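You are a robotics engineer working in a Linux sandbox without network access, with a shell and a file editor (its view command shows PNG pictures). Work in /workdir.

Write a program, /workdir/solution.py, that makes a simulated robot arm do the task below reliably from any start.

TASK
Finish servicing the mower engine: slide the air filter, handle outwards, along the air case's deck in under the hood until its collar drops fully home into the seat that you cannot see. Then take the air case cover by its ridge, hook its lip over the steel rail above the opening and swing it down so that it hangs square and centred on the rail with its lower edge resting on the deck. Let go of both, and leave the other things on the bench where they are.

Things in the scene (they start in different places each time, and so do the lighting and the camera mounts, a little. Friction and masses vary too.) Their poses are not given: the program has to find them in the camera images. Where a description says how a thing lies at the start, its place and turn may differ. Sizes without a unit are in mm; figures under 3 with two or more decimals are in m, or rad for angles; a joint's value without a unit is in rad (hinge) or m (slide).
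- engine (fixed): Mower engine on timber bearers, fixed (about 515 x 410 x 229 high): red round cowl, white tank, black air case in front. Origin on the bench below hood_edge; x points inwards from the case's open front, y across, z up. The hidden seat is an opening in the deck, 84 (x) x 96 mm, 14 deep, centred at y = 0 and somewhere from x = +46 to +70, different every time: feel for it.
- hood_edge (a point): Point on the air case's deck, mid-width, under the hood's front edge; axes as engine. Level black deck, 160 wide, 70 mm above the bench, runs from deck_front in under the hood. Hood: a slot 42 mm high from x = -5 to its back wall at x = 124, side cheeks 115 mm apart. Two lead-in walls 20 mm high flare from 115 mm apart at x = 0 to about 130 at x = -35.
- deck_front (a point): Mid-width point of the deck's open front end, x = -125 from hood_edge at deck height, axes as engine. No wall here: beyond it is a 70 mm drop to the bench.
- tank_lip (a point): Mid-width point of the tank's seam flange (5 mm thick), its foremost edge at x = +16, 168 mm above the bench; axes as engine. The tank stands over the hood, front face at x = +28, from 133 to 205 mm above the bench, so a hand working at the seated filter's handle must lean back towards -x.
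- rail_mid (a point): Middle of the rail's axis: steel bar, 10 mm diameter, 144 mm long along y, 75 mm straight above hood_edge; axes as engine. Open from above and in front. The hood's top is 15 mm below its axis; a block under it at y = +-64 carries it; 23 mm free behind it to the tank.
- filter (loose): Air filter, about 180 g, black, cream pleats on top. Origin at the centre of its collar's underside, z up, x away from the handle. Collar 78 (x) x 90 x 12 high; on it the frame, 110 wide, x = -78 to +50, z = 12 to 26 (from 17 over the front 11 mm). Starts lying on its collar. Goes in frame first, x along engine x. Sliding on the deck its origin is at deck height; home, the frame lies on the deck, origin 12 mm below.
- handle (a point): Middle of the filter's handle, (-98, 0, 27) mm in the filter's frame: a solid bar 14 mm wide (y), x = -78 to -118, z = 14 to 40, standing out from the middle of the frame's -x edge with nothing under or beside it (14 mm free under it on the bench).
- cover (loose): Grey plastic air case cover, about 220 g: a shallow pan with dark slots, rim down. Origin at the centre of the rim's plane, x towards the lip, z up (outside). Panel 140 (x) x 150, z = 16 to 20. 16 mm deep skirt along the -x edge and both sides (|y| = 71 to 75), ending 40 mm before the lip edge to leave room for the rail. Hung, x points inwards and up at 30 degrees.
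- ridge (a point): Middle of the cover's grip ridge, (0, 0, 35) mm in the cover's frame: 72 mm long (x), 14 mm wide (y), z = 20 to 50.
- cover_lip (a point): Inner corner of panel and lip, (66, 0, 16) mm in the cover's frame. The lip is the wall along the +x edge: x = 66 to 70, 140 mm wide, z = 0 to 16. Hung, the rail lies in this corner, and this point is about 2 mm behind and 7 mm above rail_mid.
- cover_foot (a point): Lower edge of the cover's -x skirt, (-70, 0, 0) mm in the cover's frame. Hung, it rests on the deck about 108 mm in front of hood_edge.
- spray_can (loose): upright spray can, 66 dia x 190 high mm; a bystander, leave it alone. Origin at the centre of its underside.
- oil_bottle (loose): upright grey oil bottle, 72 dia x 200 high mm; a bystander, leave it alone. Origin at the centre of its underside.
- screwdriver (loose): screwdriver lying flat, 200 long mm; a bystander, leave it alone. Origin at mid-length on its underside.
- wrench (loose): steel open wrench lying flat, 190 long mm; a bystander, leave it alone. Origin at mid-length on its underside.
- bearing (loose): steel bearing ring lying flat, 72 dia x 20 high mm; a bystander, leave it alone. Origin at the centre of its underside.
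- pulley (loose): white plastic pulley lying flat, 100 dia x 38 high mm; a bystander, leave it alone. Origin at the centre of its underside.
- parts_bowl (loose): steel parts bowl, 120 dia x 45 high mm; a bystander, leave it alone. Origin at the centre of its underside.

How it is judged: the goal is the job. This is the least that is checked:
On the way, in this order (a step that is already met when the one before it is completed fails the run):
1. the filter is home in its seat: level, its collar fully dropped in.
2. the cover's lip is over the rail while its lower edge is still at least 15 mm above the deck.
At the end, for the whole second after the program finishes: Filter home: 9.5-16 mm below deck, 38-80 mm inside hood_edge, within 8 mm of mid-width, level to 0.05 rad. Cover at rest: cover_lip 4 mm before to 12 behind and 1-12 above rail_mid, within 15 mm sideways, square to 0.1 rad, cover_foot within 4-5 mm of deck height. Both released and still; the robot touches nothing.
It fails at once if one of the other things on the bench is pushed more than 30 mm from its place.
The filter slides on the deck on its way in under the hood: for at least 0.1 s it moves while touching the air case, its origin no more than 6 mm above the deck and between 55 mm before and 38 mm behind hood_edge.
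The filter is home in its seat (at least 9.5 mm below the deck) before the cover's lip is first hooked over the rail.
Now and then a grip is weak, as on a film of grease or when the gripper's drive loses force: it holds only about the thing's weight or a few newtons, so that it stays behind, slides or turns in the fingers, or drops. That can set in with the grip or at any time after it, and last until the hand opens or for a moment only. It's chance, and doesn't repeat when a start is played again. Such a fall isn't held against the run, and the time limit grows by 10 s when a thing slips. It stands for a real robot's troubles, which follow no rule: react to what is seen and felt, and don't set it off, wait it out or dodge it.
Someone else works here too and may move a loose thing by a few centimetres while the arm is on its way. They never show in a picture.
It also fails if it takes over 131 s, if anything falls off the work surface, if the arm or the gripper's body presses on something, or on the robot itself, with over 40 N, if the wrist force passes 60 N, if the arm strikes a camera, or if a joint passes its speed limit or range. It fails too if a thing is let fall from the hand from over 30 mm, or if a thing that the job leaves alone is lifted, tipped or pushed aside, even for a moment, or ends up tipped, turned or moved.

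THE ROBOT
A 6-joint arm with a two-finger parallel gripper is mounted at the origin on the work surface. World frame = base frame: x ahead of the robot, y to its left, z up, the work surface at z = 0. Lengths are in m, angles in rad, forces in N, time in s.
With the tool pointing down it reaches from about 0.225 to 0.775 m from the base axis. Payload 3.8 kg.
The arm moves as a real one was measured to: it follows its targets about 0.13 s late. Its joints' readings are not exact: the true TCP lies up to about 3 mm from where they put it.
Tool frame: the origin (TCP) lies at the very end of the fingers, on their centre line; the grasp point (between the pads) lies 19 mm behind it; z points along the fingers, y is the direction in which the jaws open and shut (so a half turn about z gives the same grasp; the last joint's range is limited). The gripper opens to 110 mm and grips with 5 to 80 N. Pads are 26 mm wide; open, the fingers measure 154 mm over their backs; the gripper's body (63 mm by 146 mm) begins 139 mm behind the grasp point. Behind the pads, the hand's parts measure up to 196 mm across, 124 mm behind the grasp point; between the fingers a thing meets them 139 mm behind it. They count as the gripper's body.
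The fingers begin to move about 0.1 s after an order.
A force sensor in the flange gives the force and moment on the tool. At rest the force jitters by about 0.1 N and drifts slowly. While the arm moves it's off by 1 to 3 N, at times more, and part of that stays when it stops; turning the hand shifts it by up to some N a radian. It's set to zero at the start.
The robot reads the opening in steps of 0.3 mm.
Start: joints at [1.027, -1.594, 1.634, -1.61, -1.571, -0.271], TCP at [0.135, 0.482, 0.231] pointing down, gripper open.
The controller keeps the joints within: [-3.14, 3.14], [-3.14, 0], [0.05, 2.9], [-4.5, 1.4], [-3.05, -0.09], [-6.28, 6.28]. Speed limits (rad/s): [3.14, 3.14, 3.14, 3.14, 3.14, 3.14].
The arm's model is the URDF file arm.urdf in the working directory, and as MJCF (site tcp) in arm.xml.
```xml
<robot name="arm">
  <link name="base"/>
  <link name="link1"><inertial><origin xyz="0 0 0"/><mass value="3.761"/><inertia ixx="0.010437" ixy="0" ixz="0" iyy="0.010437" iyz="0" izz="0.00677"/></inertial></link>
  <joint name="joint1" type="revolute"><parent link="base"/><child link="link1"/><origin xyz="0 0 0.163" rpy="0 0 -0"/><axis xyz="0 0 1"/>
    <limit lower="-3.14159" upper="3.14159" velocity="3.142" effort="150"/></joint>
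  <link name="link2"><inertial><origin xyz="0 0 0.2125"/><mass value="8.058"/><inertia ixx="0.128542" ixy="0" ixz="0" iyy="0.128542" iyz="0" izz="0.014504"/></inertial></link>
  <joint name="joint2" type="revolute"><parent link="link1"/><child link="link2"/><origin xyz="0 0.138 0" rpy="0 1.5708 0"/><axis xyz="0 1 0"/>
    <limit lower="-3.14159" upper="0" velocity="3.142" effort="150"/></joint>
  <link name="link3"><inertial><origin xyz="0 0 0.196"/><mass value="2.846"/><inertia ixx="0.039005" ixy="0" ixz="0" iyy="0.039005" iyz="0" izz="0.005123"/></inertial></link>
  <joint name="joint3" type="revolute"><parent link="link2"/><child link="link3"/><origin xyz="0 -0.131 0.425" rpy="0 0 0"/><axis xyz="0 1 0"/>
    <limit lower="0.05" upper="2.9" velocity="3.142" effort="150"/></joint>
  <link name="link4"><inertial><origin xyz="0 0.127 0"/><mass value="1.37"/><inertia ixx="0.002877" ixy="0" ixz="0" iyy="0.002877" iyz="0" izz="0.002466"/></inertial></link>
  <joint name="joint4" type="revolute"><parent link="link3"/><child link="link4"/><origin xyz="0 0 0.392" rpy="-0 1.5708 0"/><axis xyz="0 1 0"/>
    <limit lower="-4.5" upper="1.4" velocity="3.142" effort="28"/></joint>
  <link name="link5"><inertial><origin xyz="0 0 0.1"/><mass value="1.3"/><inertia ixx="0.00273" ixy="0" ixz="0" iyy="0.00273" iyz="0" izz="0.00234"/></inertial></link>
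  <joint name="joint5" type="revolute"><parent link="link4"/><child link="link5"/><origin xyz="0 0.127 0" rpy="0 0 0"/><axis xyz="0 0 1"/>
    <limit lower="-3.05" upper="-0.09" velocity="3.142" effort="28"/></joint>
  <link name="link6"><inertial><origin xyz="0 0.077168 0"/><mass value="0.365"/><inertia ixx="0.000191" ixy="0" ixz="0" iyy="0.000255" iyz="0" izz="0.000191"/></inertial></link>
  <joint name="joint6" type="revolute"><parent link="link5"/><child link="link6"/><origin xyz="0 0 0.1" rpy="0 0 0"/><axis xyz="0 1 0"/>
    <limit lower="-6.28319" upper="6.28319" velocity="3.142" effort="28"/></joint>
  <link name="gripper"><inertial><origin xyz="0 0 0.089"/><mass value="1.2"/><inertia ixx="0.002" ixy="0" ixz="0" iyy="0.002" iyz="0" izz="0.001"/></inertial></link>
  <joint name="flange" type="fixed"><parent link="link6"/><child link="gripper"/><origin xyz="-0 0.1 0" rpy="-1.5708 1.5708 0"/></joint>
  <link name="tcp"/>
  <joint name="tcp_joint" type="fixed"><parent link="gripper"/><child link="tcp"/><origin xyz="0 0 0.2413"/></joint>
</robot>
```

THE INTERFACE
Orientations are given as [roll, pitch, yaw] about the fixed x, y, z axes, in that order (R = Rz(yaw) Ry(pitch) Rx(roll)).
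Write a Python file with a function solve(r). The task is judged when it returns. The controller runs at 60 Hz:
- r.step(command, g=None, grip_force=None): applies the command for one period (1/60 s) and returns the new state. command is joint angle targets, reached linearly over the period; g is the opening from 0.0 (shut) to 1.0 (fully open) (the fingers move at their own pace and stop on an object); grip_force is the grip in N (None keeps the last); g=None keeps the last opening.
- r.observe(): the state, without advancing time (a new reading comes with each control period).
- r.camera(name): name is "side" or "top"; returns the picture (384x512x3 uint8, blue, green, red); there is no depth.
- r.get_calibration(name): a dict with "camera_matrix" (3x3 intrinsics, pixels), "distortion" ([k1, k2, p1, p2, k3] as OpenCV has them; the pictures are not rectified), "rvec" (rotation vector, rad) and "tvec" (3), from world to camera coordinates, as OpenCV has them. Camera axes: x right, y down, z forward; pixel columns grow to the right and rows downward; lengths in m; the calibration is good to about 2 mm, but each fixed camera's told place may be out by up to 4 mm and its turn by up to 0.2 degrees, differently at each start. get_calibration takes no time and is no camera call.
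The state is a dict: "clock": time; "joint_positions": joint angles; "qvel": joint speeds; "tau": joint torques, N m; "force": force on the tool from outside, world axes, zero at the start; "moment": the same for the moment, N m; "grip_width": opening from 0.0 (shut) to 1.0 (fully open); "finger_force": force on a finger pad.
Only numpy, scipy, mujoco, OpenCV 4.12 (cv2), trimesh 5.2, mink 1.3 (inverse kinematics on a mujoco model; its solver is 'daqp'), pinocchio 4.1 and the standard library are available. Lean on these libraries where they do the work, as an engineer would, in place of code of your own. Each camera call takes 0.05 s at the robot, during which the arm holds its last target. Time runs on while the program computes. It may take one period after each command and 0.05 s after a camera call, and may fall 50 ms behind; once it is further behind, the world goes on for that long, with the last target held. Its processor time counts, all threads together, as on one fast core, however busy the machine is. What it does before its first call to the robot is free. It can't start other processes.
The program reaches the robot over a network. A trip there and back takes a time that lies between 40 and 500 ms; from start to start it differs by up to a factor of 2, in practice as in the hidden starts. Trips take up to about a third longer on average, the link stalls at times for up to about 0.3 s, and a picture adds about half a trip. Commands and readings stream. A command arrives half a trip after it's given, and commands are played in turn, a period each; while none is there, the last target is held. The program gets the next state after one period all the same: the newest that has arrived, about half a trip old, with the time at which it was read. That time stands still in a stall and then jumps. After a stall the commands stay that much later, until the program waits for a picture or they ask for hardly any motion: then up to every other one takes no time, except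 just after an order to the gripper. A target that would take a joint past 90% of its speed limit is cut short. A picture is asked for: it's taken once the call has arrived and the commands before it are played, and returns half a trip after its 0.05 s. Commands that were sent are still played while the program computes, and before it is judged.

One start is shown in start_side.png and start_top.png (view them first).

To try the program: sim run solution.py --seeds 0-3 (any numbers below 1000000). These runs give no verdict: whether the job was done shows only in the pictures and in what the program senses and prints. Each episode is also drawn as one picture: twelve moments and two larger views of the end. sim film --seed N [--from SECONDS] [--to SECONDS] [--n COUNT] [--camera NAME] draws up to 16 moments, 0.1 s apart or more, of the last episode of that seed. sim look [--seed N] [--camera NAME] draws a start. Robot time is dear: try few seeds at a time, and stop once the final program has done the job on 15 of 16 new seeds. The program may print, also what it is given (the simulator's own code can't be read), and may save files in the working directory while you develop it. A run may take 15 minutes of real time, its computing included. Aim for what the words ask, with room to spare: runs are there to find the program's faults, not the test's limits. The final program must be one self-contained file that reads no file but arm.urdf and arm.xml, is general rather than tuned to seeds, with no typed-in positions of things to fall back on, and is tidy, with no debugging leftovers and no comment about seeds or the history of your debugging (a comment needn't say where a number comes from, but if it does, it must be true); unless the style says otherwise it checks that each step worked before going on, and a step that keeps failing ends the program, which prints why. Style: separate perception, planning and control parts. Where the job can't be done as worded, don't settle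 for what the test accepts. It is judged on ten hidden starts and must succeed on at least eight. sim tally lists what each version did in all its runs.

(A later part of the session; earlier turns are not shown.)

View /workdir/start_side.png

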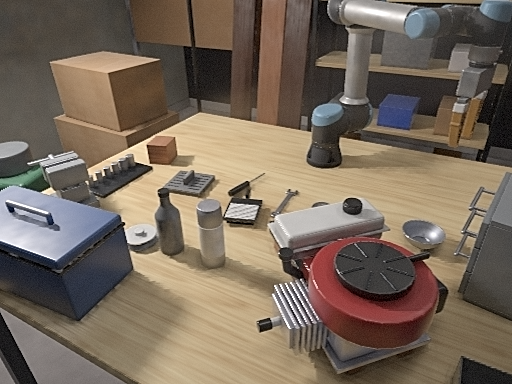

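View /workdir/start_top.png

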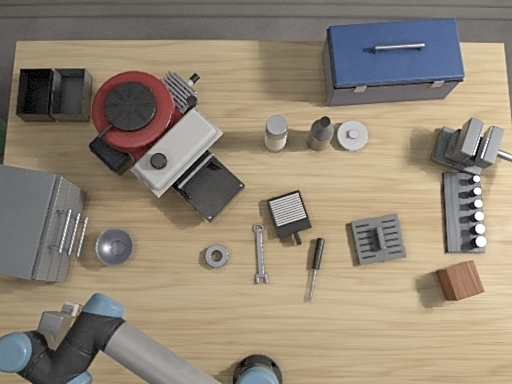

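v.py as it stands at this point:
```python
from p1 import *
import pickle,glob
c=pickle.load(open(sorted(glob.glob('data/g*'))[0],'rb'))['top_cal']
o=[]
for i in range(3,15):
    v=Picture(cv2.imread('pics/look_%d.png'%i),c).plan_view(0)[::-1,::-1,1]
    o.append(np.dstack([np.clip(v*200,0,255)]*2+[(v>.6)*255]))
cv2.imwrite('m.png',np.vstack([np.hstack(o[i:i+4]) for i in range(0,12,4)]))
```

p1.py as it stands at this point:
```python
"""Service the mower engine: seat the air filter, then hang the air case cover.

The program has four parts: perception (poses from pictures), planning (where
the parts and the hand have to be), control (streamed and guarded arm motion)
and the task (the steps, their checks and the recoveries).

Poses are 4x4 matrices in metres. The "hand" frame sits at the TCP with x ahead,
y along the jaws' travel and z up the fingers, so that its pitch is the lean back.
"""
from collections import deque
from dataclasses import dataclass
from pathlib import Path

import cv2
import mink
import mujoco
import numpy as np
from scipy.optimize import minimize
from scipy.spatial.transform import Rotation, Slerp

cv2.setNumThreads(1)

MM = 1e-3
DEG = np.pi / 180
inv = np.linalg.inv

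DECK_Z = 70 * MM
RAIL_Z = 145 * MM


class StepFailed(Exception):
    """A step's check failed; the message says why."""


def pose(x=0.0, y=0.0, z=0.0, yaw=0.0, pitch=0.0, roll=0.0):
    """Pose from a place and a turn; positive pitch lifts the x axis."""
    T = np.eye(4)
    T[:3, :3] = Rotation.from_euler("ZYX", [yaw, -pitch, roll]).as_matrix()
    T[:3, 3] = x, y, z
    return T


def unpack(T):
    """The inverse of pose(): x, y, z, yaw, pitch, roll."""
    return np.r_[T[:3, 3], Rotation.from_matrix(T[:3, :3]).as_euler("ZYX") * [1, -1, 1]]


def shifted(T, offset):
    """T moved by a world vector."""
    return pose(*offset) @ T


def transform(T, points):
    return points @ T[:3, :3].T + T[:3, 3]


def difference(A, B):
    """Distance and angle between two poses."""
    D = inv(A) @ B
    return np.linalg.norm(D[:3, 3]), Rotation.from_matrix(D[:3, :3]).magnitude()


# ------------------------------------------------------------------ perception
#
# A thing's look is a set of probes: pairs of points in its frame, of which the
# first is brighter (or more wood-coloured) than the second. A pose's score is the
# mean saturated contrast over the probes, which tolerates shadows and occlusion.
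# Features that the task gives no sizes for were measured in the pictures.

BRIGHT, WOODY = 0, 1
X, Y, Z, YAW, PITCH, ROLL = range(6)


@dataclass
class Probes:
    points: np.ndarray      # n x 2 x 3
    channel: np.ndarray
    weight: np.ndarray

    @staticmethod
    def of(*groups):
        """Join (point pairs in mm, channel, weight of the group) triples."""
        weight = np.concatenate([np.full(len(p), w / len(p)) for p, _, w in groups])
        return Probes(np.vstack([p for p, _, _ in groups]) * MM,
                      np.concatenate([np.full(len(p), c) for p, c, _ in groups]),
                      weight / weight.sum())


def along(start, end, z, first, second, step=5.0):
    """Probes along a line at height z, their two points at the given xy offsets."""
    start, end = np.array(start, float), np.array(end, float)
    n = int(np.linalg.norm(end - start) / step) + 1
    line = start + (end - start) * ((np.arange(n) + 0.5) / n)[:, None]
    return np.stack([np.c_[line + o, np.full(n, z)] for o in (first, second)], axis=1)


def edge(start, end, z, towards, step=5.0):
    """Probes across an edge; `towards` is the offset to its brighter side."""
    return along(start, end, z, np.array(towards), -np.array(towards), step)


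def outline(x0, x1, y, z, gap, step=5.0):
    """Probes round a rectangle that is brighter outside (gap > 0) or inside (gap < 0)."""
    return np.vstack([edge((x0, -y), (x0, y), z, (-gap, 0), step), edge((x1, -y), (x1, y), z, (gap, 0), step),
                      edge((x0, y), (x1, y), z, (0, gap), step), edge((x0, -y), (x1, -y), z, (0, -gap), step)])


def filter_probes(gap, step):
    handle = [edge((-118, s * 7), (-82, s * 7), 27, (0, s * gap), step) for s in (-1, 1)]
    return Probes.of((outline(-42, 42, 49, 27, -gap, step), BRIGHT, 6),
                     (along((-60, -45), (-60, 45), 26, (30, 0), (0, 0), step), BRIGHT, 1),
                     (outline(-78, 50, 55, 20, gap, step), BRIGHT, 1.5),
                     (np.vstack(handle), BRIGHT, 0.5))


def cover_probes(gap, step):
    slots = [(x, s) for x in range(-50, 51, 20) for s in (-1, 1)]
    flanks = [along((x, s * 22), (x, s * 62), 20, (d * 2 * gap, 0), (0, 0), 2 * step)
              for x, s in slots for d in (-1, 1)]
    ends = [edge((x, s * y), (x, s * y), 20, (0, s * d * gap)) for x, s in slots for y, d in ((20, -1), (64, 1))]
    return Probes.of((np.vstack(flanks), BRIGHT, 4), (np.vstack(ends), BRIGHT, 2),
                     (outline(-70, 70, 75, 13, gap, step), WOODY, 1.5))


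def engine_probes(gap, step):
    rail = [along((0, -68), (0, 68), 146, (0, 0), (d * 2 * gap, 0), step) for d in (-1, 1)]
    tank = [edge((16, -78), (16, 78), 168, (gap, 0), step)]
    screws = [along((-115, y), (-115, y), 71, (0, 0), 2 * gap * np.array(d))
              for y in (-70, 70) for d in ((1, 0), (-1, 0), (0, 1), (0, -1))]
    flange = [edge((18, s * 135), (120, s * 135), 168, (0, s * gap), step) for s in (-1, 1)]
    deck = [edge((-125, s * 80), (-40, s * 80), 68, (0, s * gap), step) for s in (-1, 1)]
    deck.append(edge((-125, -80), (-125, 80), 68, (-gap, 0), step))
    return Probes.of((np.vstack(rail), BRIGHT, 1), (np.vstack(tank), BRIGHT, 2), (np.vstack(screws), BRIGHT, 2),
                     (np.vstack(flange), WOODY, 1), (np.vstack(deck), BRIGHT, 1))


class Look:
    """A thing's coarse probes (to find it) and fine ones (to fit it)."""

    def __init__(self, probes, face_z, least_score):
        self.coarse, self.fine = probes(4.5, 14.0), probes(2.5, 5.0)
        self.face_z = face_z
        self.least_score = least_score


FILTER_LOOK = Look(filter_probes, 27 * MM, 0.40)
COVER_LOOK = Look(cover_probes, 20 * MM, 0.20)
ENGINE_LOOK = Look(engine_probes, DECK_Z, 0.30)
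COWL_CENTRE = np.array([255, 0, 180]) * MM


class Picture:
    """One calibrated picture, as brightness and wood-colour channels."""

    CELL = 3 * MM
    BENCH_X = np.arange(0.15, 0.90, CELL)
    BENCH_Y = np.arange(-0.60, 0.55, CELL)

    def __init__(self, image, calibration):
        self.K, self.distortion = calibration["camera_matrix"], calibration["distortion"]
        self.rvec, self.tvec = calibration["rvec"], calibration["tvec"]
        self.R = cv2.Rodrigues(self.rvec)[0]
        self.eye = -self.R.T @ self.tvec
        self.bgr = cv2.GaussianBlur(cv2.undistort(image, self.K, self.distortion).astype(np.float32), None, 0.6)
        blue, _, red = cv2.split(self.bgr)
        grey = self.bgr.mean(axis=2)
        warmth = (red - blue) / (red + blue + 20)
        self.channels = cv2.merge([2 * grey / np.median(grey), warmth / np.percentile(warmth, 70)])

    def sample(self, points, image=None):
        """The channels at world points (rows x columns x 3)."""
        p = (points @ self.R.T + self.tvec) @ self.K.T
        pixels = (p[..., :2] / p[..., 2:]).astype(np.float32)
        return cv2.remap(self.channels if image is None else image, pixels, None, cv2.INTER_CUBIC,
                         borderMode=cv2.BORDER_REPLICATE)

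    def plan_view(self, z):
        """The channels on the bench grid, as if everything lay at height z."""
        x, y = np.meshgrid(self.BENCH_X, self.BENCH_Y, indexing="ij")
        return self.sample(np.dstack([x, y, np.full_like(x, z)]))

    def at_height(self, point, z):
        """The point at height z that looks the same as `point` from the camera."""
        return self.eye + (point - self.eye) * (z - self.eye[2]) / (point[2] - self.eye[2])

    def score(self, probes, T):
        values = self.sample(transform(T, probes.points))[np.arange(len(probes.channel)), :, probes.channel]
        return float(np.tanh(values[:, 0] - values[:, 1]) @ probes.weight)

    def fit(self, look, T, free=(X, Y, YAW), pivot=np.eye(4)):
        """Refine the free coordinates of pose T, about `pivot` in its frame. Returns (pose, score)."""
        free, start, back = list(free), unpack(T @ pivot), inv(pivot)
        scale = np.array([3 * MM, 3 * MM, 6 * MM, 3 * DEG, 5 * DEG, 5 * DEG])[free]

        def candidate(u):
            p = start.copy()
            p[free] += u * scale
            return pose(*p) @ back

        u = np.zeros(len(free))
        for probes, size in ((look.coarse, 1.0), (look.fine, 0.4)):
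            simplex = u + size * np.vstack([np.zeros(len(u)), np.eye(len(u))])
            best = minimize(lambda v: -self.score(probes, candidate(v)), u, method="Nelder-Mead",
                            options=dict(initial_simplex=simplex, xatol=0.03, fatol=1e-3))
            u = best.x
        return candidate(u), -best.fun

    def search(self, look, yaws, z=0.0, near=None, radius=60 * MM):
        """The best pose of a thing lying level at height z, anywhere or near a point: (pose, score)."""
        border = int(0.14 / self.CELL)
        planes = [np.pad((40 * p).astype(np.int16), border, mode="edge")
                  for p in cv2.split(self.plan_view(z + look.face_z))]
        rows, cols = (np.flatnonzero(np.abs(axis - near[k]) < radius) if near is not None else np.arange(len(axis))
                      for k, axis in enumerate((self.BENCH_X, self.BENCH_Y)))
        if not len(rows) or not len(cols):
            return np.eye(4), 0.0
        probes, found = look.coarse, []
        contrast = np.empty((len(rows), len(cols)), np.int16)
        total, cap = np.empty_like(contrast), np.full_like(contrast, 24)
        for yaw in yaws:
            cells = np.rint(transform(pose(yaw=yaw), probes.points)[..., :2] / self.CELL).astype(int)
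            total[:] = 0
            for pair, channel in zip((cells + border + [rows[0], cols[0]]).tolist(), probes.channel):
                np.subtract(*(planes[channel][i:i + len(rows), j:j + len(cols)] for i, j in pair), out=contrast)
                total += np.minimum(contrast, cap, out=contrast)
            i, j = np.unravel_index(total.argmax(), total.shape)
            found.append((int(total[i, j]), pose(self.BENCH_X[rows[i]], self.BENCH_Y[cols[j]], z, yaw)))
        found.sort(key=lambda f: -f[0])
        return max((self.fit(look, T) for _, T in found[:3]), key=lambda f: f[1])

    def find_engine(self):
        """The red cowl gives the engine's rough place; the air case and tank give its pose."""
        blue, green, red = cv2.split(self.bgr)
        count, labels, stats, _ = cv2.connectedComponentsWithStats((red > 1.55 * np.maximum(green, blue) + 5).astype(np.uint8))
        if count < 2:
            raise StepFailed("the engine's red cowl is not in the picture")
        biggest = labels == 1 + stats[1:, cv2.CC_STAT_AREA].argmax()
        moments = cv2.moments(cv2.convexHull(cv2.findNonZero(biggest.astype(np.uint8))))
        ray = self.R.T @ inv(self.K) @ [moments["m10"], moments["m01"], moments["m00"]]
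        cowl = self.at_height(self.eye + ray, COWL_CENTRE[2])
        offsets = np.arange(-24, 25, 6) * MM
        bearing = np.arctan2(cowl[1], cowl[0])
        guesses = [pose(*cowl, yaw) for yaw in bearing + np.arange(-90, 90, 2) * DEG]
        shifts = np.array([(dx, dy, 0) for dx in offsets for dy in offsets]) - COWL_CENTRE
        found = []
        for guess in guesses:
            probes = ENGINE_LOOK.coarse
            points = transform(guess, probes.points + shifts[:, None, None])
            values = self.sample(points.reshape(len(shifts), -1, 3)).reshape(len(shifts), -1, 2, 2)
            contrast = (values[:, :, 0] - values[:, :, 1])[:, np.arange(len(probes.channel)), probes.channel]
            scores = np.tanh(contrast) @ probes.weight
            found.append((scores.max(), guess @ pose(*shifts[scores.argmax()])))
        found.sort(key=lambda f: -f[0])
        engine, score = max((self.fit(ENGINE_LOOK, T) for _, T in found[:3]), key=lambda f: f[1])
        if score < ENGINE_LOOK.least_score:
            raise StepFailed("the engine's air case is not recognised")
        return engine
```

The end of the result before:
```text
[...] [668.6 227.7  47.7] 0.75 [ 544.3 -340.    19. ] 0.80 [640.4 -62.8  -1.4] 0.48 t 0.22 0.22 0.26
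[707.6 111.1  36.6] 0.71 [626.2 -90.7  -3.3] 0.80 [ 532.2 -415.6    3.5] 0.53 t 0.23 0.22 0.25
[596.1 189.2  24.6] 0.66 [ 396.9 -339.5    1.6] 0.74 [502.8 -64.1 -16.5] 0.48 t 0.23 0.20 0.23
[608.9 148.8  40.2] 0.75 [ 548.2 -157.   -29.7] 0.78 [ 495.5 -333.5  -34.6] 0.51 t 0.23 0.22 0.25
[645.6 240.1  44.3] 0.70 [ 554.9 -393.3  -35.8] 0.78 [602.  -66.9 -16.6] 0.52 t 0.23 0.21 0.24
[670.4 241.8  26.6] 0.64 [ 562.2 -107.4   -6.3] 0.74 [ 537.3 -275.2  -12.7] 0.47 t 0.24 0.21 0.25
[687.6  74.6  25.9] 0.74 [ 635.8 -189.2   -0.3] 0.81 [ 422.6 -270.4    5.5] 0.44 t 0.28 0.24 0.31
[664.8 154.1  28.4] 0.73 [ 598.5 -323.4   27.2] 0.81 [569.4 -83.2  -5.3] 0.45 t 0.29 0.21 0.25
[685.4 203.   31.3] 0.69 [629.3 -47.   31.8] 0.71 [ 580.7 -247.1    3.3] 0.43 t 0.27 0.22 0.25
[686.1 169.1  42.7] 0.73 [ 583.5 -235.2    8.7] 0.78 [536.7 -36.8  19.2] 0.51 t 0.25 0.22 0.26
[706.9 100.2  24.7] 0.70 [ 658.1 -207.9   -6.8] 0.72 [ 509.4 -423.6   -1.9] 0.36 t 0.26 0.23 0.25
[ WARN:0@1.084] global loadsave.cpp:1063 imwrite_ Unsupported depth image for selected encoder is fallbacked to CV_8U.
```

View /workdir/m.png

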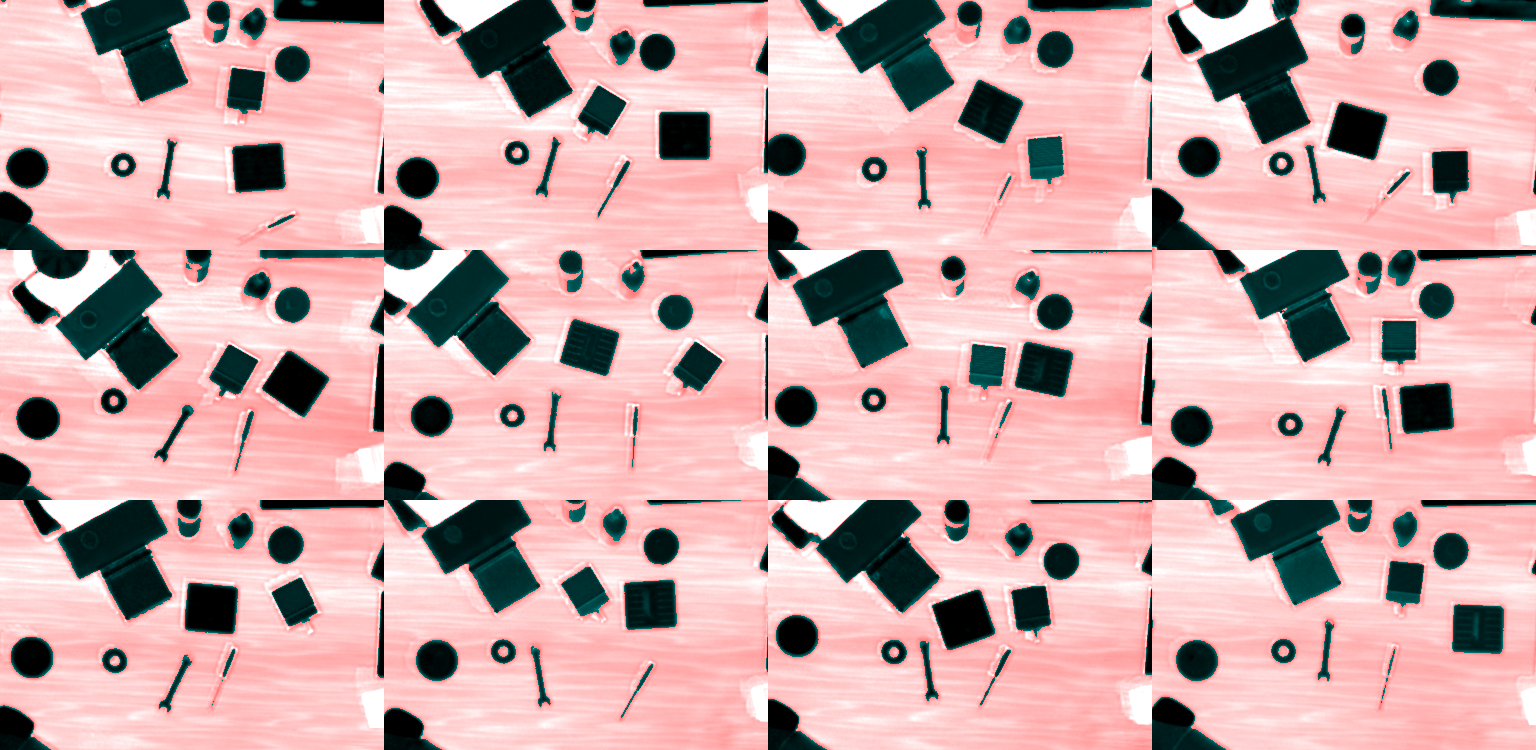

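```bash
cd /workdir; cat > p2.py <<'E'

    def clutter(self, known):
        """Masks on the bench grid: (what may stand tall, anything at all), leaving out `known` (pose, box) pairs.

        One picture gives no heights, so a thick blob counts as tall and blocks
        every place where something up to TALLEST high could look like it.
        """
        x, y = np.meshgrid(self.BENCH_X, self.BENCH_Y, indexing="ij")
        cells = np.dstack([x, y, np.zeros_like(x)])
        anything = (self.plan_view(0.0)[..., WOODY] < 0.7).astype(np.uint8)
        for T, box in known:
            corners = transform(T, np.array(np.meshgrid(*box)).reshape(3, -1).T)
            shadow = np.array([self.at_height(p, 0.0) for p in corners])
            hull = cv2.convexHull(((shadow - cells[0, 0])[:, 1::-1] / self.CELL).astype(np.int32))
            cv2.fillConvexPoly(anything, hull, 0)
        disc = cv2.getStructuringElement(cv2.MORPH_ELLIPSE, (11, 11))
        thick = cv2.morphologyEx(anything, cv2.MORPH_OPEN, disc)
        tall = np.zeros_like(thick)
        for z in np.linspace(0, TALLEST, 9):
            seen_at = self.eye + (cells - self.eye) * self.eye[2] / (self.eye[2] - z)
            tall |= cv2.remap(thick, ((seen_at - cells[0, 0])[..., 1::-1] / self.CELL).astype(np.float32),
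                              None, cv2.INTER_NEAREST)
        return tall, anything


# -------------------------------------------------------------------- planning

def box_mm(x, y, z):
    return np.array([x, y, z]) * MM


@dataclass
class Part:
    name: str
    look: Look
    box: np.ndarray         # extent in its own frame
    grasp: np.ndarray       # hand pose in its own frame
    yaws: np.ndarray        # turns, from the direction away from the robot, that look different


# The hand leans back to clear the tank and to leave the part in the top camera's view.
FILTER = Part("filter", FILTER_LOOK, box_mm((-118, 50), (-55, 55), (0, 40)),
              pose(-100 * MM, 0, 23 * MM, pitch=25 * DEG), np.arange(-180, 180, 8) * DEG)
COVER = Part("cover", COVER_LOOK, box_mm((-70, 70), (-75, 75), (0, 50)),
             pose(2 * MM, 0, 29 * MM, pitch=20 * DEG), np.arange(-90, 90, 5) * DEG)

DECK_BOX = box_mm((-125, 0), (-80, 80), (0, 70))
HOOD_BOX = box_mm((-5, 124), (-80, 80), (0, 150))
BODY_BOX = box_mm((16, 390), (-135, 135), (0, 229))

TOE = 39 * MM                           # the collar's leading edge, in the filter's frame
FAR_WALL = np.array([88, 112]) * MM     # where the seat's far wall can be
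SEAT_LENGTH = 84 * MM
HOME_DEPTH = 12 * MM
NOSE_DOWN = 4 * DEG
RAIL_IN_CORNER = np.array([61, 11]) * MM    # the rail's axis in the hung cover's frame (x, z)
HOOK_PITCH, HUNG_PITCH = 15 * DEG, 30 * DEG


def filter_pose(engine, toe_x, toe_z, nose_down=NOSE_DOWN):
    """The filter with its collar's leading edge at (toe_x, toe_z) in the engine's frame."""
    return engine @ pose(toe_x, 0, toe_z, pitch=-nose_down) @ pose(-TOE)


def cover_pose(engine, rail_x, rail_z, pitch=HOOK_PITCH):
    """The cover placed so that the rail's axis is at (rail_x, rail_z) in the cover's frame."""
    return engine @ pose(z=RAIL_Z, pitch=pitch) @ pose(-rail_x, 0, -rail_z)


def ease(u):
    u = np.clip(u, 0, 1)
    return u ** 3 * (10 - 15 * u + 6 * u * u)


def line(A, B):
    """The straight path from pose A to pose B, as a function of 0..1."""
    turn = Slerp([0, 1], Rotation.from_matrix([A[:3, :3], B[:3, :3]]))

    def path(u):
        T = np.eye(4)
        T[:3, :3], T[:3, 3] = turn(np.clip(u, 0, 1)).as_matrix(), A[:3, 3] + u * (B[:3, 3] - A[:3, 3])
        return T
    return path


def hop(A, B):
    """A path for the empty hand: up, across above everything on the bench, and down."""
    across = line(A, B)
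    top = max(TALLEST + 40 * MM, A[2, 3], B[2, 3])

    def path(u):
        T = across(ease((u - 0.15) / 0.7))
        T[2, 3] = A[2, 3] + (top - A[2, 3]) * ease(u / 0.4) + (B[2, 3] - top) * ease((u - 0.6) / 0.4)
        return T
    return path


class RoutePlanner:
    """Level routes for a carried part: clear of tall things and, if cheap, not above the low ones."""

    MARGIN = 35 * MM

    def __init__(self, tall, anything, engine):
        x, y = np.meshgrid(Picture.BENCH_X, Picture.BENCH_Y, indexing="ij")
        local = transform(inv(engine), np.dstack([x, y, np.zeros_like(x)]))[..., :2]
        blocked = tall > 0
        for box in (HOOD_BOX, BODY_BOX):
            blocked |= np.all((local > box[:2, 0]) & (local < box[:2, 1]), axis=2)
        clearance = (distance_transform_edt(~blocked) - distance_transform_edt(blocked)) * Picture.CELL
        self.danger = np.maximum(0, 1 - clearance / self.MARGIN) ** 2
        self.low = cv2.dilate(anything, np.ones((7, 7), np.uint8)).astype(float)

    def route(self, part, A, B):
        """The cheapest cubic Bezier path from part pose A to B, and its length."""
        straight = line(A, B)
        u = np.linspace(0, 1, 21)
        footprint = np.array(np.meshgrid(*(np.linspace(*side, 7) for side in part.box[:2]), [0.0])).reshape(3, -1).T
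        swept = np.array([transform(straight(v), footprint)[:, :2] for v in u])
        offsets = np.array([(x, y) for x in (0, -0.05, -0.1, -0.17, 0.05) for y in (0, -0.06, 0.06)])
        bends = np.array([(a, b) for a in offsets for b in offsets])

        def basis(v):
            return np.stack([3 * v * (1 - v) ** 2, 3 * v * v * (1 - v)], axis=-1)

        points = swept + (basis(u) @ bends)[:, :, None]
        cells = np.rint((points - [Picture.BENCH_X[0], Picture.BENCH_Y[0]]) / Picture.CELL).astype(int)
        i, j = np.moveaxis(np.clip(cells, 0, np.array(self.danger.shape) - 1), -1, 0)
        length = np.linalg.norm(np.diff(points.mean(axis=2), axis=1), axis=2).sum(axis=1)
        cost = length + 5 * self.danger[i, j].max(axis=2).mean(axis=1) + 3 * self.low[i, j].mean(axis=(1, 2))
        best = cost.argmin()
        return (lambda v: shifted(straight(v), np.r_[basis(v) @ bends[best], 0])), length[best]


# --------------------------------------------------------------------- control

RATE = 60
FULL_OPENING = 110 * MM


class Arm:
    """Streams hand poses to the robot and feels contacts through the wrist sensor."""

    HAND_TO_TCP = np.diag([-1.0, 1, -1, 1])
    HAND_WEIGHT_MOMENT = 2.6    # N m; the sensor's moment includes the hand's own weight

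    def __init__(self, robot):
        self.robot = robot
        self.kinematics = mink.Configuration(mujoco.MjModel.from_xml_path("arm.xml"))
        self.reach = mink.FrameTask("tcp", "site", position_cost=1.0, orientation_cost=1.0)
        self.limits = [mink.ConfigurationLimit(self.kinematics.model)]
        self.loads = deque(maxlen=12)
        self.state = None
        self._note(robot.observe())
        self.joints = self.state["joint_positions"].copy()
        self.target = self.actual

    def _forward(self, joints):
        self.kinematics.update(joints)
        return self.kinematics.get_transform_frame_to_world("tcp", "site").as_matrix() @ self.HAND_TO_TCP

    def _inverse(self, T):
        self.kinematics.update(self.joints)
        self.reach.set_target(mink.SE3.from_matrix(T @ self.HAND_TO_TCP))
        for _ in range(20):
            if np.linalg.norm(self.reach.compute_error(self.kinematics)) < 1e-5:
                return self.kinematics.q.copy()
            velocity = mink.solve_ik(self.kinematics, [self.reach], 1.0, "daqp", 1e-9, limits=self.limits)
            self.kinematics.integrate_inplace(velocity, 1.0)
        raise StepFailed("the arm cannot reach the pose")

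    def _note(self, state):
        if self.state is not None and state["clock"] == self.state["clock"]:
            return
        self.state = state
        self.actual = self._forward(state["joint_positions"])
        moment = state["moment"] - self.HAND_WEIGHT_MOMENT * np.cross(self.actual[:3, 2], [0, 0, 1])
        self.loads.append(np.r_[state["force"], moment])

    @property
    def opening(self):
        return self.state["grip_width"] * FULL_OPENING

    def load(self, readings=12):
        """Force and moment in world axes, averaged over the last readings."""
        return np.mean(list(self.loads)[-readings:], axis=0)

    def send(self, T, opening=None, force=None):
        self.joints, self.target = self._inverse(T), T
        self._note(self.robot.step(self.joints, None if opening is None else opening / FULL_OPENING, force))

    def hold(self, seconds):
        for _ in range(round(seconds * RATE)):
            self.send(self.target)

    def settle(self, watch=None):
        """Wait until the readings show the arm at its target."""
        for _ in range(int(1.5 * RATE)):
            if np.abs(self.state["joint_positions"] - self.joints).max() < 4e-4:
                break
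            self.send(self.target)
            if watch:
                watch()

    def follow(self, path, seconds, watch=None):
        """Play a path; `watch` is called every period and may raise StepFailed."""
        steps = max(1, round(seconds * RATE))
        for k in range(1, steps + 1):
            self.send(path(k / steps))
            if watch:
                watch()

    def move(self, T, speed=0.12, watch=None):
        """Move smoothly along a straight line at the given mean speed."""
        distance, angle = difference(self.target, T)
        path = line(self.target, T)
        seconds = max(distance / speed, angle / 0.5, np.sqrt(12 * distance), 0.2)
        self.follow(lambda u: path(ease(u)), seconds, watch)

    def travel(self, T):
        """Take the empty hand to a pose, over the top of everything."""
        distance, angle = difference(self.target, T)
        self.follow(hop(self.target, T), max(2.2 + 2 * distance, 2 * angle))

    def feel(self, path, length, speed, moment=0.3, force=6.0):
        """Creep along a path of the given length until the load changes.

        Returns the fraction of the path at which it did, with the arm taken back
        there, or None. The target is kept close to the late readings, which bounds
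        the overshoot when the link stalls.
        """
        self.settle()
        self.hold(0.15)
        base, sent, u, waited = self.load(8), [(0.0, self.target[:3, 3])], 0.0, 0
        while waited < 1.2 * RATE:
            lead = np.linalg.norm(self.target[:3, 3] - self.actual[:3, 3])
            if u < 1 and lead < 0.6 * speed:
                u, waited = min(1.0, u + speed / length / RATE), 0
                sent.append((u, path(u)[:3, 3]))
            elif u >= 1 and lead < 0.15 * MM:
                return None
            else:
                waited += 1
            self.send(path(u))
            change = self.load(3) - base
            if np.linalg.norm(change[3:]) > moment or np.linalg.norm(change[:3]) > force:
                break
        touch = min(sent, key=lambda s: np.linalg.norm(s[1] - self.actual[:3, 3]))[0]
        self.follow(lambda v: path(u + (touch - u) * ease(v)), 0.2)
        return touch

    def feel_towards(self, T, speed, **thresholds):
        """Creep straight towards a pose. Returns whether something was touched on the way."""
        return self.feel(line(self.target, T), difference(self.target, T)[0], speed, **thresholds) is not None

    def set_fingers(self, opening, force=None):
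        """Order an opening and wait until the fingers have stopped. Returns the opening reached."""
        before = self.opening
        self.send(self.target, opening, force)
        widths = deque(maxlen=8)
        for _ in range(int(2.5 * RATE)):
            clock = self.state["clock"]
            self.send(self.target)
            if self.state["clock"] > clock:
                widths.append(self.opening)
            started = abs(self.opening - before) > 1 * MM
            if abs(self.opening - opening) < 1 * MM or (started and len(widths) == 8 and np.ptp(widths) < 0.4 * MM):
                break
        return self.opening

    def picture(self, camera="top"):
        """A picture taken with the arm at rest at its target."""
        self.hold(0.15)
        image = self.robot.camera(camera)
        self._note(self.robot.observe())
        return Picture(image, self.robot.get_calibration(camera))
E
cat > p3.py <<'E'


class Job:
    def __init__(self, robot):
        self.arm = Arm(robot)
        picture = self.arm.picture()
        self.engine = picture.find_engine()
        self.seen = {p.name: picture.search(p.look, p.yaws)[0] for p in (FILTER, COVER)}
        pad = np.array([-12, 12]) * MM
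        known = [(self.seen[p.name], p.box + pad) for p in (FILTER, COVER)] + [(self.engine, b + pad) for b in (DECK_BOX, HOOD_BOX, BODY_BOX)]
        self.planner = RoutePlanner(*picture.clutter(known), self.engine)
        self.say('engine', self.engine)

    def say(self, s, T=None):
        print('%.1f' % self.arm.state['clock'], s, '' if T is None else (unpack(T) * [1e3,1e3,1e3,57.3,57.3,57.3]).round(1), self.arm.load().round(2), round(self.arm.opening*1e3,1))

    def pick(self, part):
        arm = self.arm
        T = self.seen[part.name]; self.say(part.name, T)
        arm.send(arm.target, 44 * MM)
        arm.travel(T @ part.grasp @ pose(z=55 * MM))
        for _ in range(3):
            T1, sc = arm.picture().search(part.look, unpack(T)[YAW] + np.arange(-30, 31, 5) * DEG, near=T[:3, 3])
            self.say('relook %.2f' % sc, T1); d = difference(T, T1)[0]; T = T1
            if d < 4 * MM: break
            arm.move(T @ part.grasp @ pose(z=55 * MM))
        arm.move(T @ part.grasp @ pose(z=25 * MM))
        self.say('touch %s' % arm.feel_towards(T @ part.grasp, 18 * MM, moment=0.6, force=8))
        arm.set_fingers(0.0, 50); self.say('gripped')
        return T

    def carry(self, part, T, goal):
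        arm = self.arm
        p, g = unpack(T), unpack(goal)
        up = pose(p[X], p[Y], g[Z], p[YAW], g[PITCH])
        arm.move(up @ part.grasp); arm.settle(); arm.hold(.2); self.say('lifted')
        path, length = self.planner.route(part, up, goal)
        arm.follow(lambda u: path(ease(u)) @ part.grasp, 1.2 + length / 0.25)
        pic = arm.picture(); self.say('carried')
        F, sc = pic.fit(part.look, goal, (X, Y, YAW, PITCH), part.grasp); self.say('inhand4 %.2f' % sc, inv(goal) @ F)
        F, sc = pic.fit(part.look, goal); self.say('inhand3 %.2f' % sc, inv(goal) @ F)
        return inv(F) @ arm.target

    def run(self):
        arm, E = self.arm, self.engine
        T = self.pick(FILTER)
        held = self.carry(FILTER, T, filter_pose(E, -46 * MM, DECK_Z + 14 * MM))
        at = lambda x, z, a=NOSE_DOWN: filter_pose(E, x, z, a) @ held
        toe = lambda: inv(E) @ arm.target @ inv(held) @ pose(TOE)
        arm.send(arm.target, 0.0, 25)
        arm.move(at(-46 * MM, DECK_Z + 4 * MM))
        self.say('deck %s' % arm.feel_towards(at(-46 * MM, DECK_Z - 5 * MM), 3 * MM), toe())
        z = toe()[2, 3]; arm.settle(); arm.hold(.3); self.say('rest')
        arm.move(at(77 * MM, z - .3 * MM), 0.04)
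        self.say('near %s' % arm.feel_towards(at(77 * MM, z - 8 * MM), 3 * MM), toe())
        z1 = toe()[2, 3] + .3 * MM
        arm.move(at(81 * MM, z1))
        self.say('wall %s' % arm.feel_towards(at(118 * MM, z1), 6 * MM, moment=0.6), toe())
        x = toe()[0, 3] - 3 * MM
        arm.move(at(x, z1)); arm.move(at(x, z - 8 * MM, 0))
        self.say('home %s' % arm.feel_towards(at(x, z - 16 * MM, 0), 3 * MM), toe())
        arm.set_fingers(30 * MM); self.say('released')
        arm.move(arm.target @ pose(z=70 * MM))
        T = self.pick(COVER)
        held = self.carry(COVER, T, cover_pose(E, 95 * MM, -14 * MM))
        at = lambda x, z, a=HOOK_PITCH: cover_pose(E, x, z, a) @ held
        rail = lambda: held @ inv(arm.target) @ E @ pose(z=RAIL_Z)
        arm.send(arm.target, 0.0, 25)
        arm.move(at(95 * MM, -14 * MM)); arm.move(at(55 * MM, -14 * MM), .06)
        self.say('over %s' % arm.feel_towards(at(55 * MM, 5 * MM), 10 * MM), rail())
        self.say('rail %s' % arm.feel_towards(at(55 * MM, 17 * MM), 3 * MM), rail())
        z = rail()[2, 3] - 1 * MM
        arm.move(at(56 * MM, z))
        self.say('lip %s' % arm.feel_towards(at(67 * MM, z), 3 * MM), rail())
        x = rail()[0, 3] - .7 * MM
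        arm.move(at(x, z))
        arm.follow(lambda u: at(x, z, HOOK_PITCH + ease(u) * 12.5 * DEG), 1.5)
        self.say('foot %s' % arm.feel(lambda u: at(x, z, (27.5 + 6 * u) * DEG), 7 * MM, 2.5 * MM, moment=0.2), rail())
        arm.set_fingers(36 * MM); self.say('released')
        arm.move(arm.target @ pose(z=90 * MM))
        goal = cover_pose(E, *RAIL_IN_CORNER, HUNG_PITCH); pic = arm.picture()
        F, sc = pic.fit(COVER_LOOK, goal); self.say('final %.2f' % sc, inv(goal) @ F)
        F, sc = pic.fit(COVER_LOOK, goal, range(6)); self.say('final6 %.2f' % sc, inv(goal) @ F)


def solve(r):
    np.set_printoptions(suppress=True, linewidth=200)
    Job(r).run()
E
sed -i 's/^RAIL_Z = 145 \* MM/&\nTALLEST = 200 * MM      # of the loose things on the bench/; s/^from scipy.optimize import minimize/from scipy.ndimage import distance_transform_edt\n&/; /^from pathlib/d' p1.py
cat > rec.py <<'E'

import pickle as _pk, os as _os, time as _t
_solve = solve
class _Rec:
    def __init__(s, r): s.r = r; s.log = []; s.pics = []
    def step(s, q, g=None, f=None):
        st = s.r.step(q, g, f); s.log.append((np.array(q), g, f, st)); return st
    def observe(s): return s.r.observe()
    def camera(s, n):
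        im = s.r.camera(n); s.pics.append((n, im, s.r.observe())); return im
    def get_calibration(s, n): return s.r.get_calibration(n)
def solve(r):
    R = _Rec(r)
    try: _solve(R)
    finally:
        f = '/workdir/logs/%d_%d.pkl' % (_t.time() % 100000, _os.getpid()); print(f)
        _pk.dump(dict(log=R.log, pics=R.pics, cal={n: r.get_calibration(n) for n in ('top', 'side')}), open(f, 'wb'))
E
mkdir -p logs; cat p1.py p2.py p3.py > solution.py; cat solution.py rec.py > dev.py
cat > t2.py <<'E'
from solution import *
import pickle,glob,time
c=pickle.load(open(sorted(glob.glob('data/g*'))[0],'rb'))['top_cal']
o=[]
for i in range(3,15):
    P=Picture(cv2.imread('pics/look_%d.png'%i),c);E=P.find_engine()
    S={p.name:P.search(p.look,p.yaws)[0] for p in (FILTER,COVER)};pad=np.array([-12,12])*MM
    t=time.time();tall,any_=P.clutter([(S[p.name],p.box+pad) for p in (FILTER,COVER)]+[(E,b+pad) for b in (DECK_BOX,HOOD_BOX,BODY_BOX)]);R=RoutePlanner(tall,any_,E)
    x,y=np.meshgrid(P.BENCH_X,P.BENCH_Y,indexing='ij');v=np.clip(P.sample(np.dstack([x,y,0*x]),P.bgr),0,255).astype('u1');v[tall>0,2]=255;v[any_>0,0]=200
    for p,g,col in((FILTER,filter_pose(E,-.046,.084),(0,255,0)),(COVER,cover_pose(E,.095,-.014),(255,255,0))):
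        path,l=R.route(p,S[p.name],g)
        for u in np.linspace(0,1,7):
            q=transform(path(u),np.array([(p.box[0,a],p.box[1,b],0) for a,b in((0,0),(0,1),(1,1),(1,0))]))
            cv2.polylines(v,[((q[:,:2]-[x[0,0],y[0,0]])[:,::-1]/P.CELL).astype('i')],True,col)
    print(time.time()-t);o.append(cv2.resize(v[::-1,::-1],None,fx=1.5,fy=1.5))
cv2.imwrite('m.png',np.vstack([np.hstack(o[i:i+3]) for i in range(0,12,3)]))
E
python t2.py
```

View /workdir/m.png

```text
0.12804770469665527
0.12218952178955078
0.11693406105041504
0.12207341194152832
0.11665153503417969
0.13035297393798828
0.13225531578063965
0.11377906799316406
0.11016607284545898
0.11067509651184082
0.11806035041809082
0.10350775718688965
```

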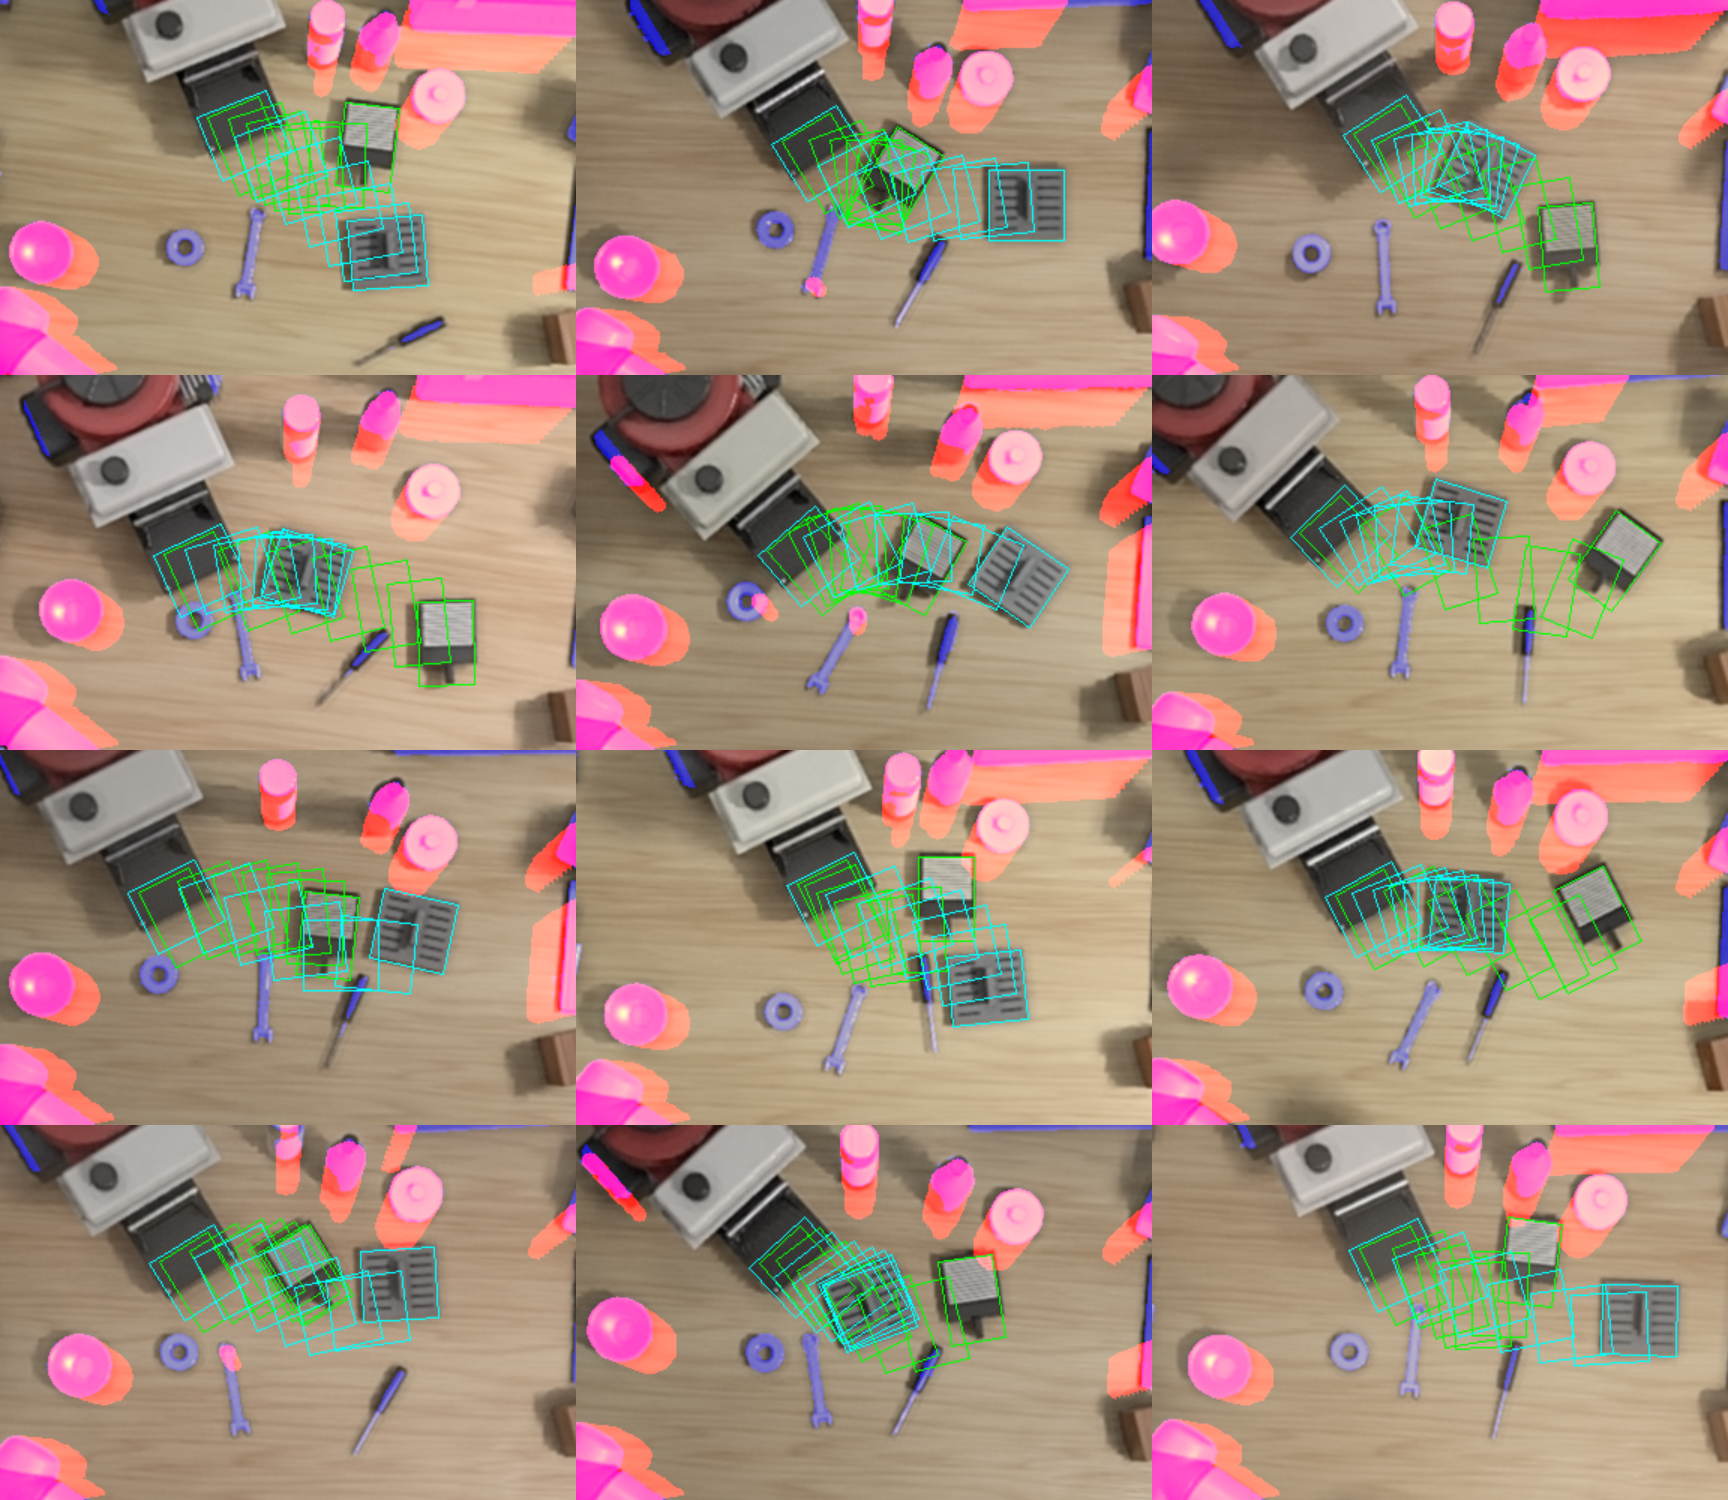

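```bash
cd /workdir; sed -i 's/MORPH_ELLIPSE, (11, 11)/MORPH_ELLIPSE, (13, 13)/' p2.py; cat p1.py p2.py p3.py > solution.py; cat solution.py rec.py > dev.py; sim run dev.py --seeds 0-1
```

```text
seed 0: ran (69.95 s, 0.83 s of it while the program computed)
  peaks (forces smoothed over 0.04 s; joint_speed as a share of its limit): {'wrist_N': 22.91, 'joint_speed': 0.49}
  printed:
    0.5 engine [624.8 183.8  -0.   27.3  -0.    0. ] [-0.01 -0.03 -0.11 -0.   -0.    0.  ] 110.1
    0.5 filter [573.2 -17.9   0.    1.8  -0.    0. ] [-0.01 -0.03 -0.11 -0.   -0.    0.  ] 110.1
    5.2 relook 0.80 [573.2 -17.8   0.    1.8  -0.    0. ] [ 6.67 -7.76  2.98 -0.3  -0.2  -0.04] 44.0
    8.5 touch False  [ 6.17 -8.15  4.46 -0.31 -0.25 -0.04] 44.0
    9.2 gripped  [ 6.13 -7.86  4.49 -0.22 -0.26  0.01] 11.7
    11.0 lifted  [ 6.96 -7.71  1.07 -0.3   0.18 -0.01] 11.7
    13.5 carried  [ 5.43 -4.66  1.05 -0.3   0.17 -0.  ] 11.7
    13.5 inhand4 0.72 [-0.6 -2.  -2.6 -0.4 -1.5  0. ] [ 5.43 -4.66  1.05 -0.3   0.17 -0.  ] 11.7
    13.5 inhand3 0.72 [-0.6 -2.1 -0.  -0.4 -0.   0. ] [ 5.43 -4.66  1.05 -0.3   0.17 -0.  ] 11.7
    18.1 deck False [-46.  -0.  65.  -0.  -4.   0.] [ 4.75 -4.37  3.26 -0.16 -0.16 -0.03] 11.7
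    18.4 rest  [ 4.92 -4.43  3.23 -0.16 -0.17 -0.03] 11.7
    24.1 near True [77.   0.  60.5 -0.  -4.   0. ] [ 3.69 -4.94  7.78  0.02 -0.37  0.  ] 12.0
    29.2 wall True [99.1 -0.  60.8 -0.  -4.   0. ] [ 9.25 -2.05  2.02  0.43 -1.28 -0.11] 12.0
    32.8 home True [96.1  0.  57.   0.  -0.  -0. ] [16.21  1.14  6.44  1.75 -3.92 -0.17] 12.0
    33.4 released  [ 9.07 -2.23  4.67  0.35 -1.19 -0.06] 29.1
    34.3 cover [ 448.9 -264.1    0.    16.1   -0.     0. ] [ 5.51 -4.23  3.12 -0.15 -0.23 -0.04] 30.0
    38.1 relook 0.34 [ 448.8 -263.7    0.    16.1   -0.     0. ] [ 6.45 -5.92  2.46 -0.24 -0.21 -0.03] 44.0
    41.4 touch False  [ 6.7  -5.56  2.84 -0.22 -0.26 -0.02] 44.0
    42.0 gripped  [ 6.58 -6.17  3.39 -0.4  -0.29 -0.08] 11.7
    45.0 lifted  [ 5.18 -5.74  2.13 -0.36  0.26 -0.09] 11.7
    48.6 carried  [ 5.71 -3.79  2.21 -0.3   0.22 -0.04] 11.7
    48.6 inhand4 0.33 [ 4.4 -0.4  0.4 -0.2 10.9 -0.1] [ 5.71 -3.79  2.21 -0.3   0.22 -0.04] 11.7
    48.6 inhand3 0.33 [ 0.4 -0.1 -0.1 -0.   0.  -0. ] [ 5.71 -3.79  2.21 -0.3   0.22 -0.04] 11.7
    54.4 over True [ 55.   0.   5.   0. -15.   0.] [ 4.59 -4.34  3.04 -0.38  0.22 -0.08] 12.0
    59.0 rail True [ 55.   0.  12.   0. -15.   0.] [ 2.68 -4.52  6.22 -0.18 -0.03 -0.04] 12.0
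    62.3 lip True [ 61.3   0.   11.    0.  -15.    0. ] [10.13 -1.38  2.82  0.4  -1.25 -0.11] 12.0
    66.0 foot 0.20238095238095252 [ 60.6  -0.   11.    0.  -28.7   0. ] [-0.65 -7.19 12.32  0.1  -0.41 -0.04] 12.0
    66.7 released  [ 3.96 -5.52  7.21 -0.11 -0.3  -0.16] 35.2
    68.4 final 0.50 [ 0.7 -1.  -0.4 -0.2  0.  -0.1] [ 3.92 -5.11  6.97 -0.12 -0.27 -0.14] 36.1
    68.4 final6 0.50 [ 0.8 -0.5  1.3 -0.5 -1.   1.5] [ 3.92 -5.11  6.97 -0.12 -0.27 -0.14] 36.1
    /workdir/logs/20909_4884.pkl
seed 1: ran (66.47 s, 0.9 s of it while the program computed)
  peaks (forces smoothed over 0.04 s; joint_speed as a share of its limit): {'wrist_N': 13.61, 'joint_speed': 0.9}
  printed:
    0.5 engine [668.6 227.7  -0.   47.7  -0.    0. ] [ 0.13  0.01 -0.02  0.    0.   -0.  ] 110.1
    0.5 filter [ 544.2 -339.9    0.    19.    -0.     0. ] [ 0.13  0.01 -0.02  0.    0.   -0.  ] 110.1
    5.9 relook 0.75 [ 544.1 -339.9    0.    18.8   -0.     0. ] [-7.1  -0.98 -2.28 -0.04  0.09  0.02] 44.0
    9.2 touch False  [-6.94 -1.39 -1.92 -0.04  0.06  0.02] 44.0
    9.9 gripped  [-7.29 -1.48 -1.22 -0.06  0.01 -0.03] 11.5
    11.7 lifted  [-6.2  -1.38 -3.89 -0.16  0.41  0.02] 11.5
    15.7 carried  [-3.5  -2.29 -3.39 -0.24  0.27  0.03] 11.5
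    15.7 inhand4 0.71 [ 3.5  7.7 -2.4  0.2 -1.5 -0. ] [-3.5  -2.29 -3.39 -0.24  0.27  0.03] 11.5
    15.7 inhand3 0.71 [ 3.3  8.   0.2  0.2 -0.  -0. ] [-3.5  -2.29 -3.39 -0.24  0.27  0.03] 11.5
    20.3 deck False [-46.   0.  65.  -0.  -4.   0.] [-4.03 -2.84 -1.26 -0.01 -0.01  0.02] 12.0
    20.6 rest  [-3.97 -2.8  -1.48 -0.   -0.01  0.02] 12.0
    25.7 near True [77.   0.  62.5 -0.  -4.   0. ] [-3.81 -2.25  1.83  0.18 -0.11  0.02] 12.0
    28.4 wall True [88.5  0.  62.8 -0.  -4.   0. ] [-1.17 -0.59 -3.43  0.28 -0.33  0.07] 11.7
    32.3 home True [85.5 -0.  57.  -0.  -0.   0. ] [ 1.31  4.83  2.77  2.56 -2.    0.2 ] 11.7
    32.8 released  [-1.4   0.54 -1.98  0.72 -0.8  -0.03] 29.1
    33.8 cover [640.5 -62.9   0.   -1.4  -0.    0. ] [-3.29 -1.26 -2.62 -0.02  0.01  0.  ] 30.0
    37.1 relook 0.23 [640.5 -62.7   0.   -1.4  -0.    0. ] [-8.3  -0.01 -1.91 -0.02  0.1   0.03] 44.0
    40.4 touch False  [-9.2   0.8  -1.27 -0.01  0.08  0.04] 44.0
    41.0 gripped  [-9.25  0.43 -1.04 -0.04  0.08  0.02] 11.7
    44.0 lifted  [-9.82  0.16 -6.19 -0.01  0.53  0.05] 11.7
    46.9 carried  [-3.8  -1.89 -5.27 -0.29  0.32  0.04] 11.7
    46.9 inhand4 0.32 [ 8.7  7.3 -1.3  0.1  7.5  0. ] [-3.8  -1.89 -5.27 -0.29  0.32  0.04] 11.7
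    46.9 inhand3 0.31 [ 6.   7.2 -1.6 -0.   0.  -0. ] [-3.8  -1.89 -5.27 -0.29  0.32  0.04] 11.7
    52.0 over True [ 55.   0.   5.   0. -15.  -0.] [-3.41 -1.89 -4.46 -0.36  0.32  0.  ] 12.0
    55.9 rail True [ 55.    0.   14.2   0.  -15.   -0. ] [-4.86 -2.65 -2.08 -0.09  0.12  0.03] 12.0
    58.9 lip True [ 60.7   0.   13.2  -0.  -15.   -0. ] [ 0.33  1.55 -4.6   0.68 -0.8  -0.12] 12.0
    62.6 foot 0.24404761904761924 [ 60.    0.   13.2  -0.  -29.   -0. ] [-5.67 -3.93 -1.8   0.14  0.03  0.15] 12.0
    63.2 released  [-3.19 -2.65 -4.89 -0.06 -0.   -0.  ] 35.2
    64.9 final 0.42 [ 1.1  0.4 -0.6 -0.1  0.  -0. ] [-4.07 -2.64 -3.97 -0.05  0.03  0.01] 36.1
    64.9 final6 0.42 [ 2.1  1.2  3.8 -0.4 -0.5  1.1] [-4.07 -2.64 -3.97 -0.05  0.03  0.01] 36.1
    /workdir/logs/20908_4885.pkl
seed 0 drawn, picture: /workdir/pics/film_7_0.png
seed 1 drawn, picture: /workdir/pics/film_7_1.png
2 run
```

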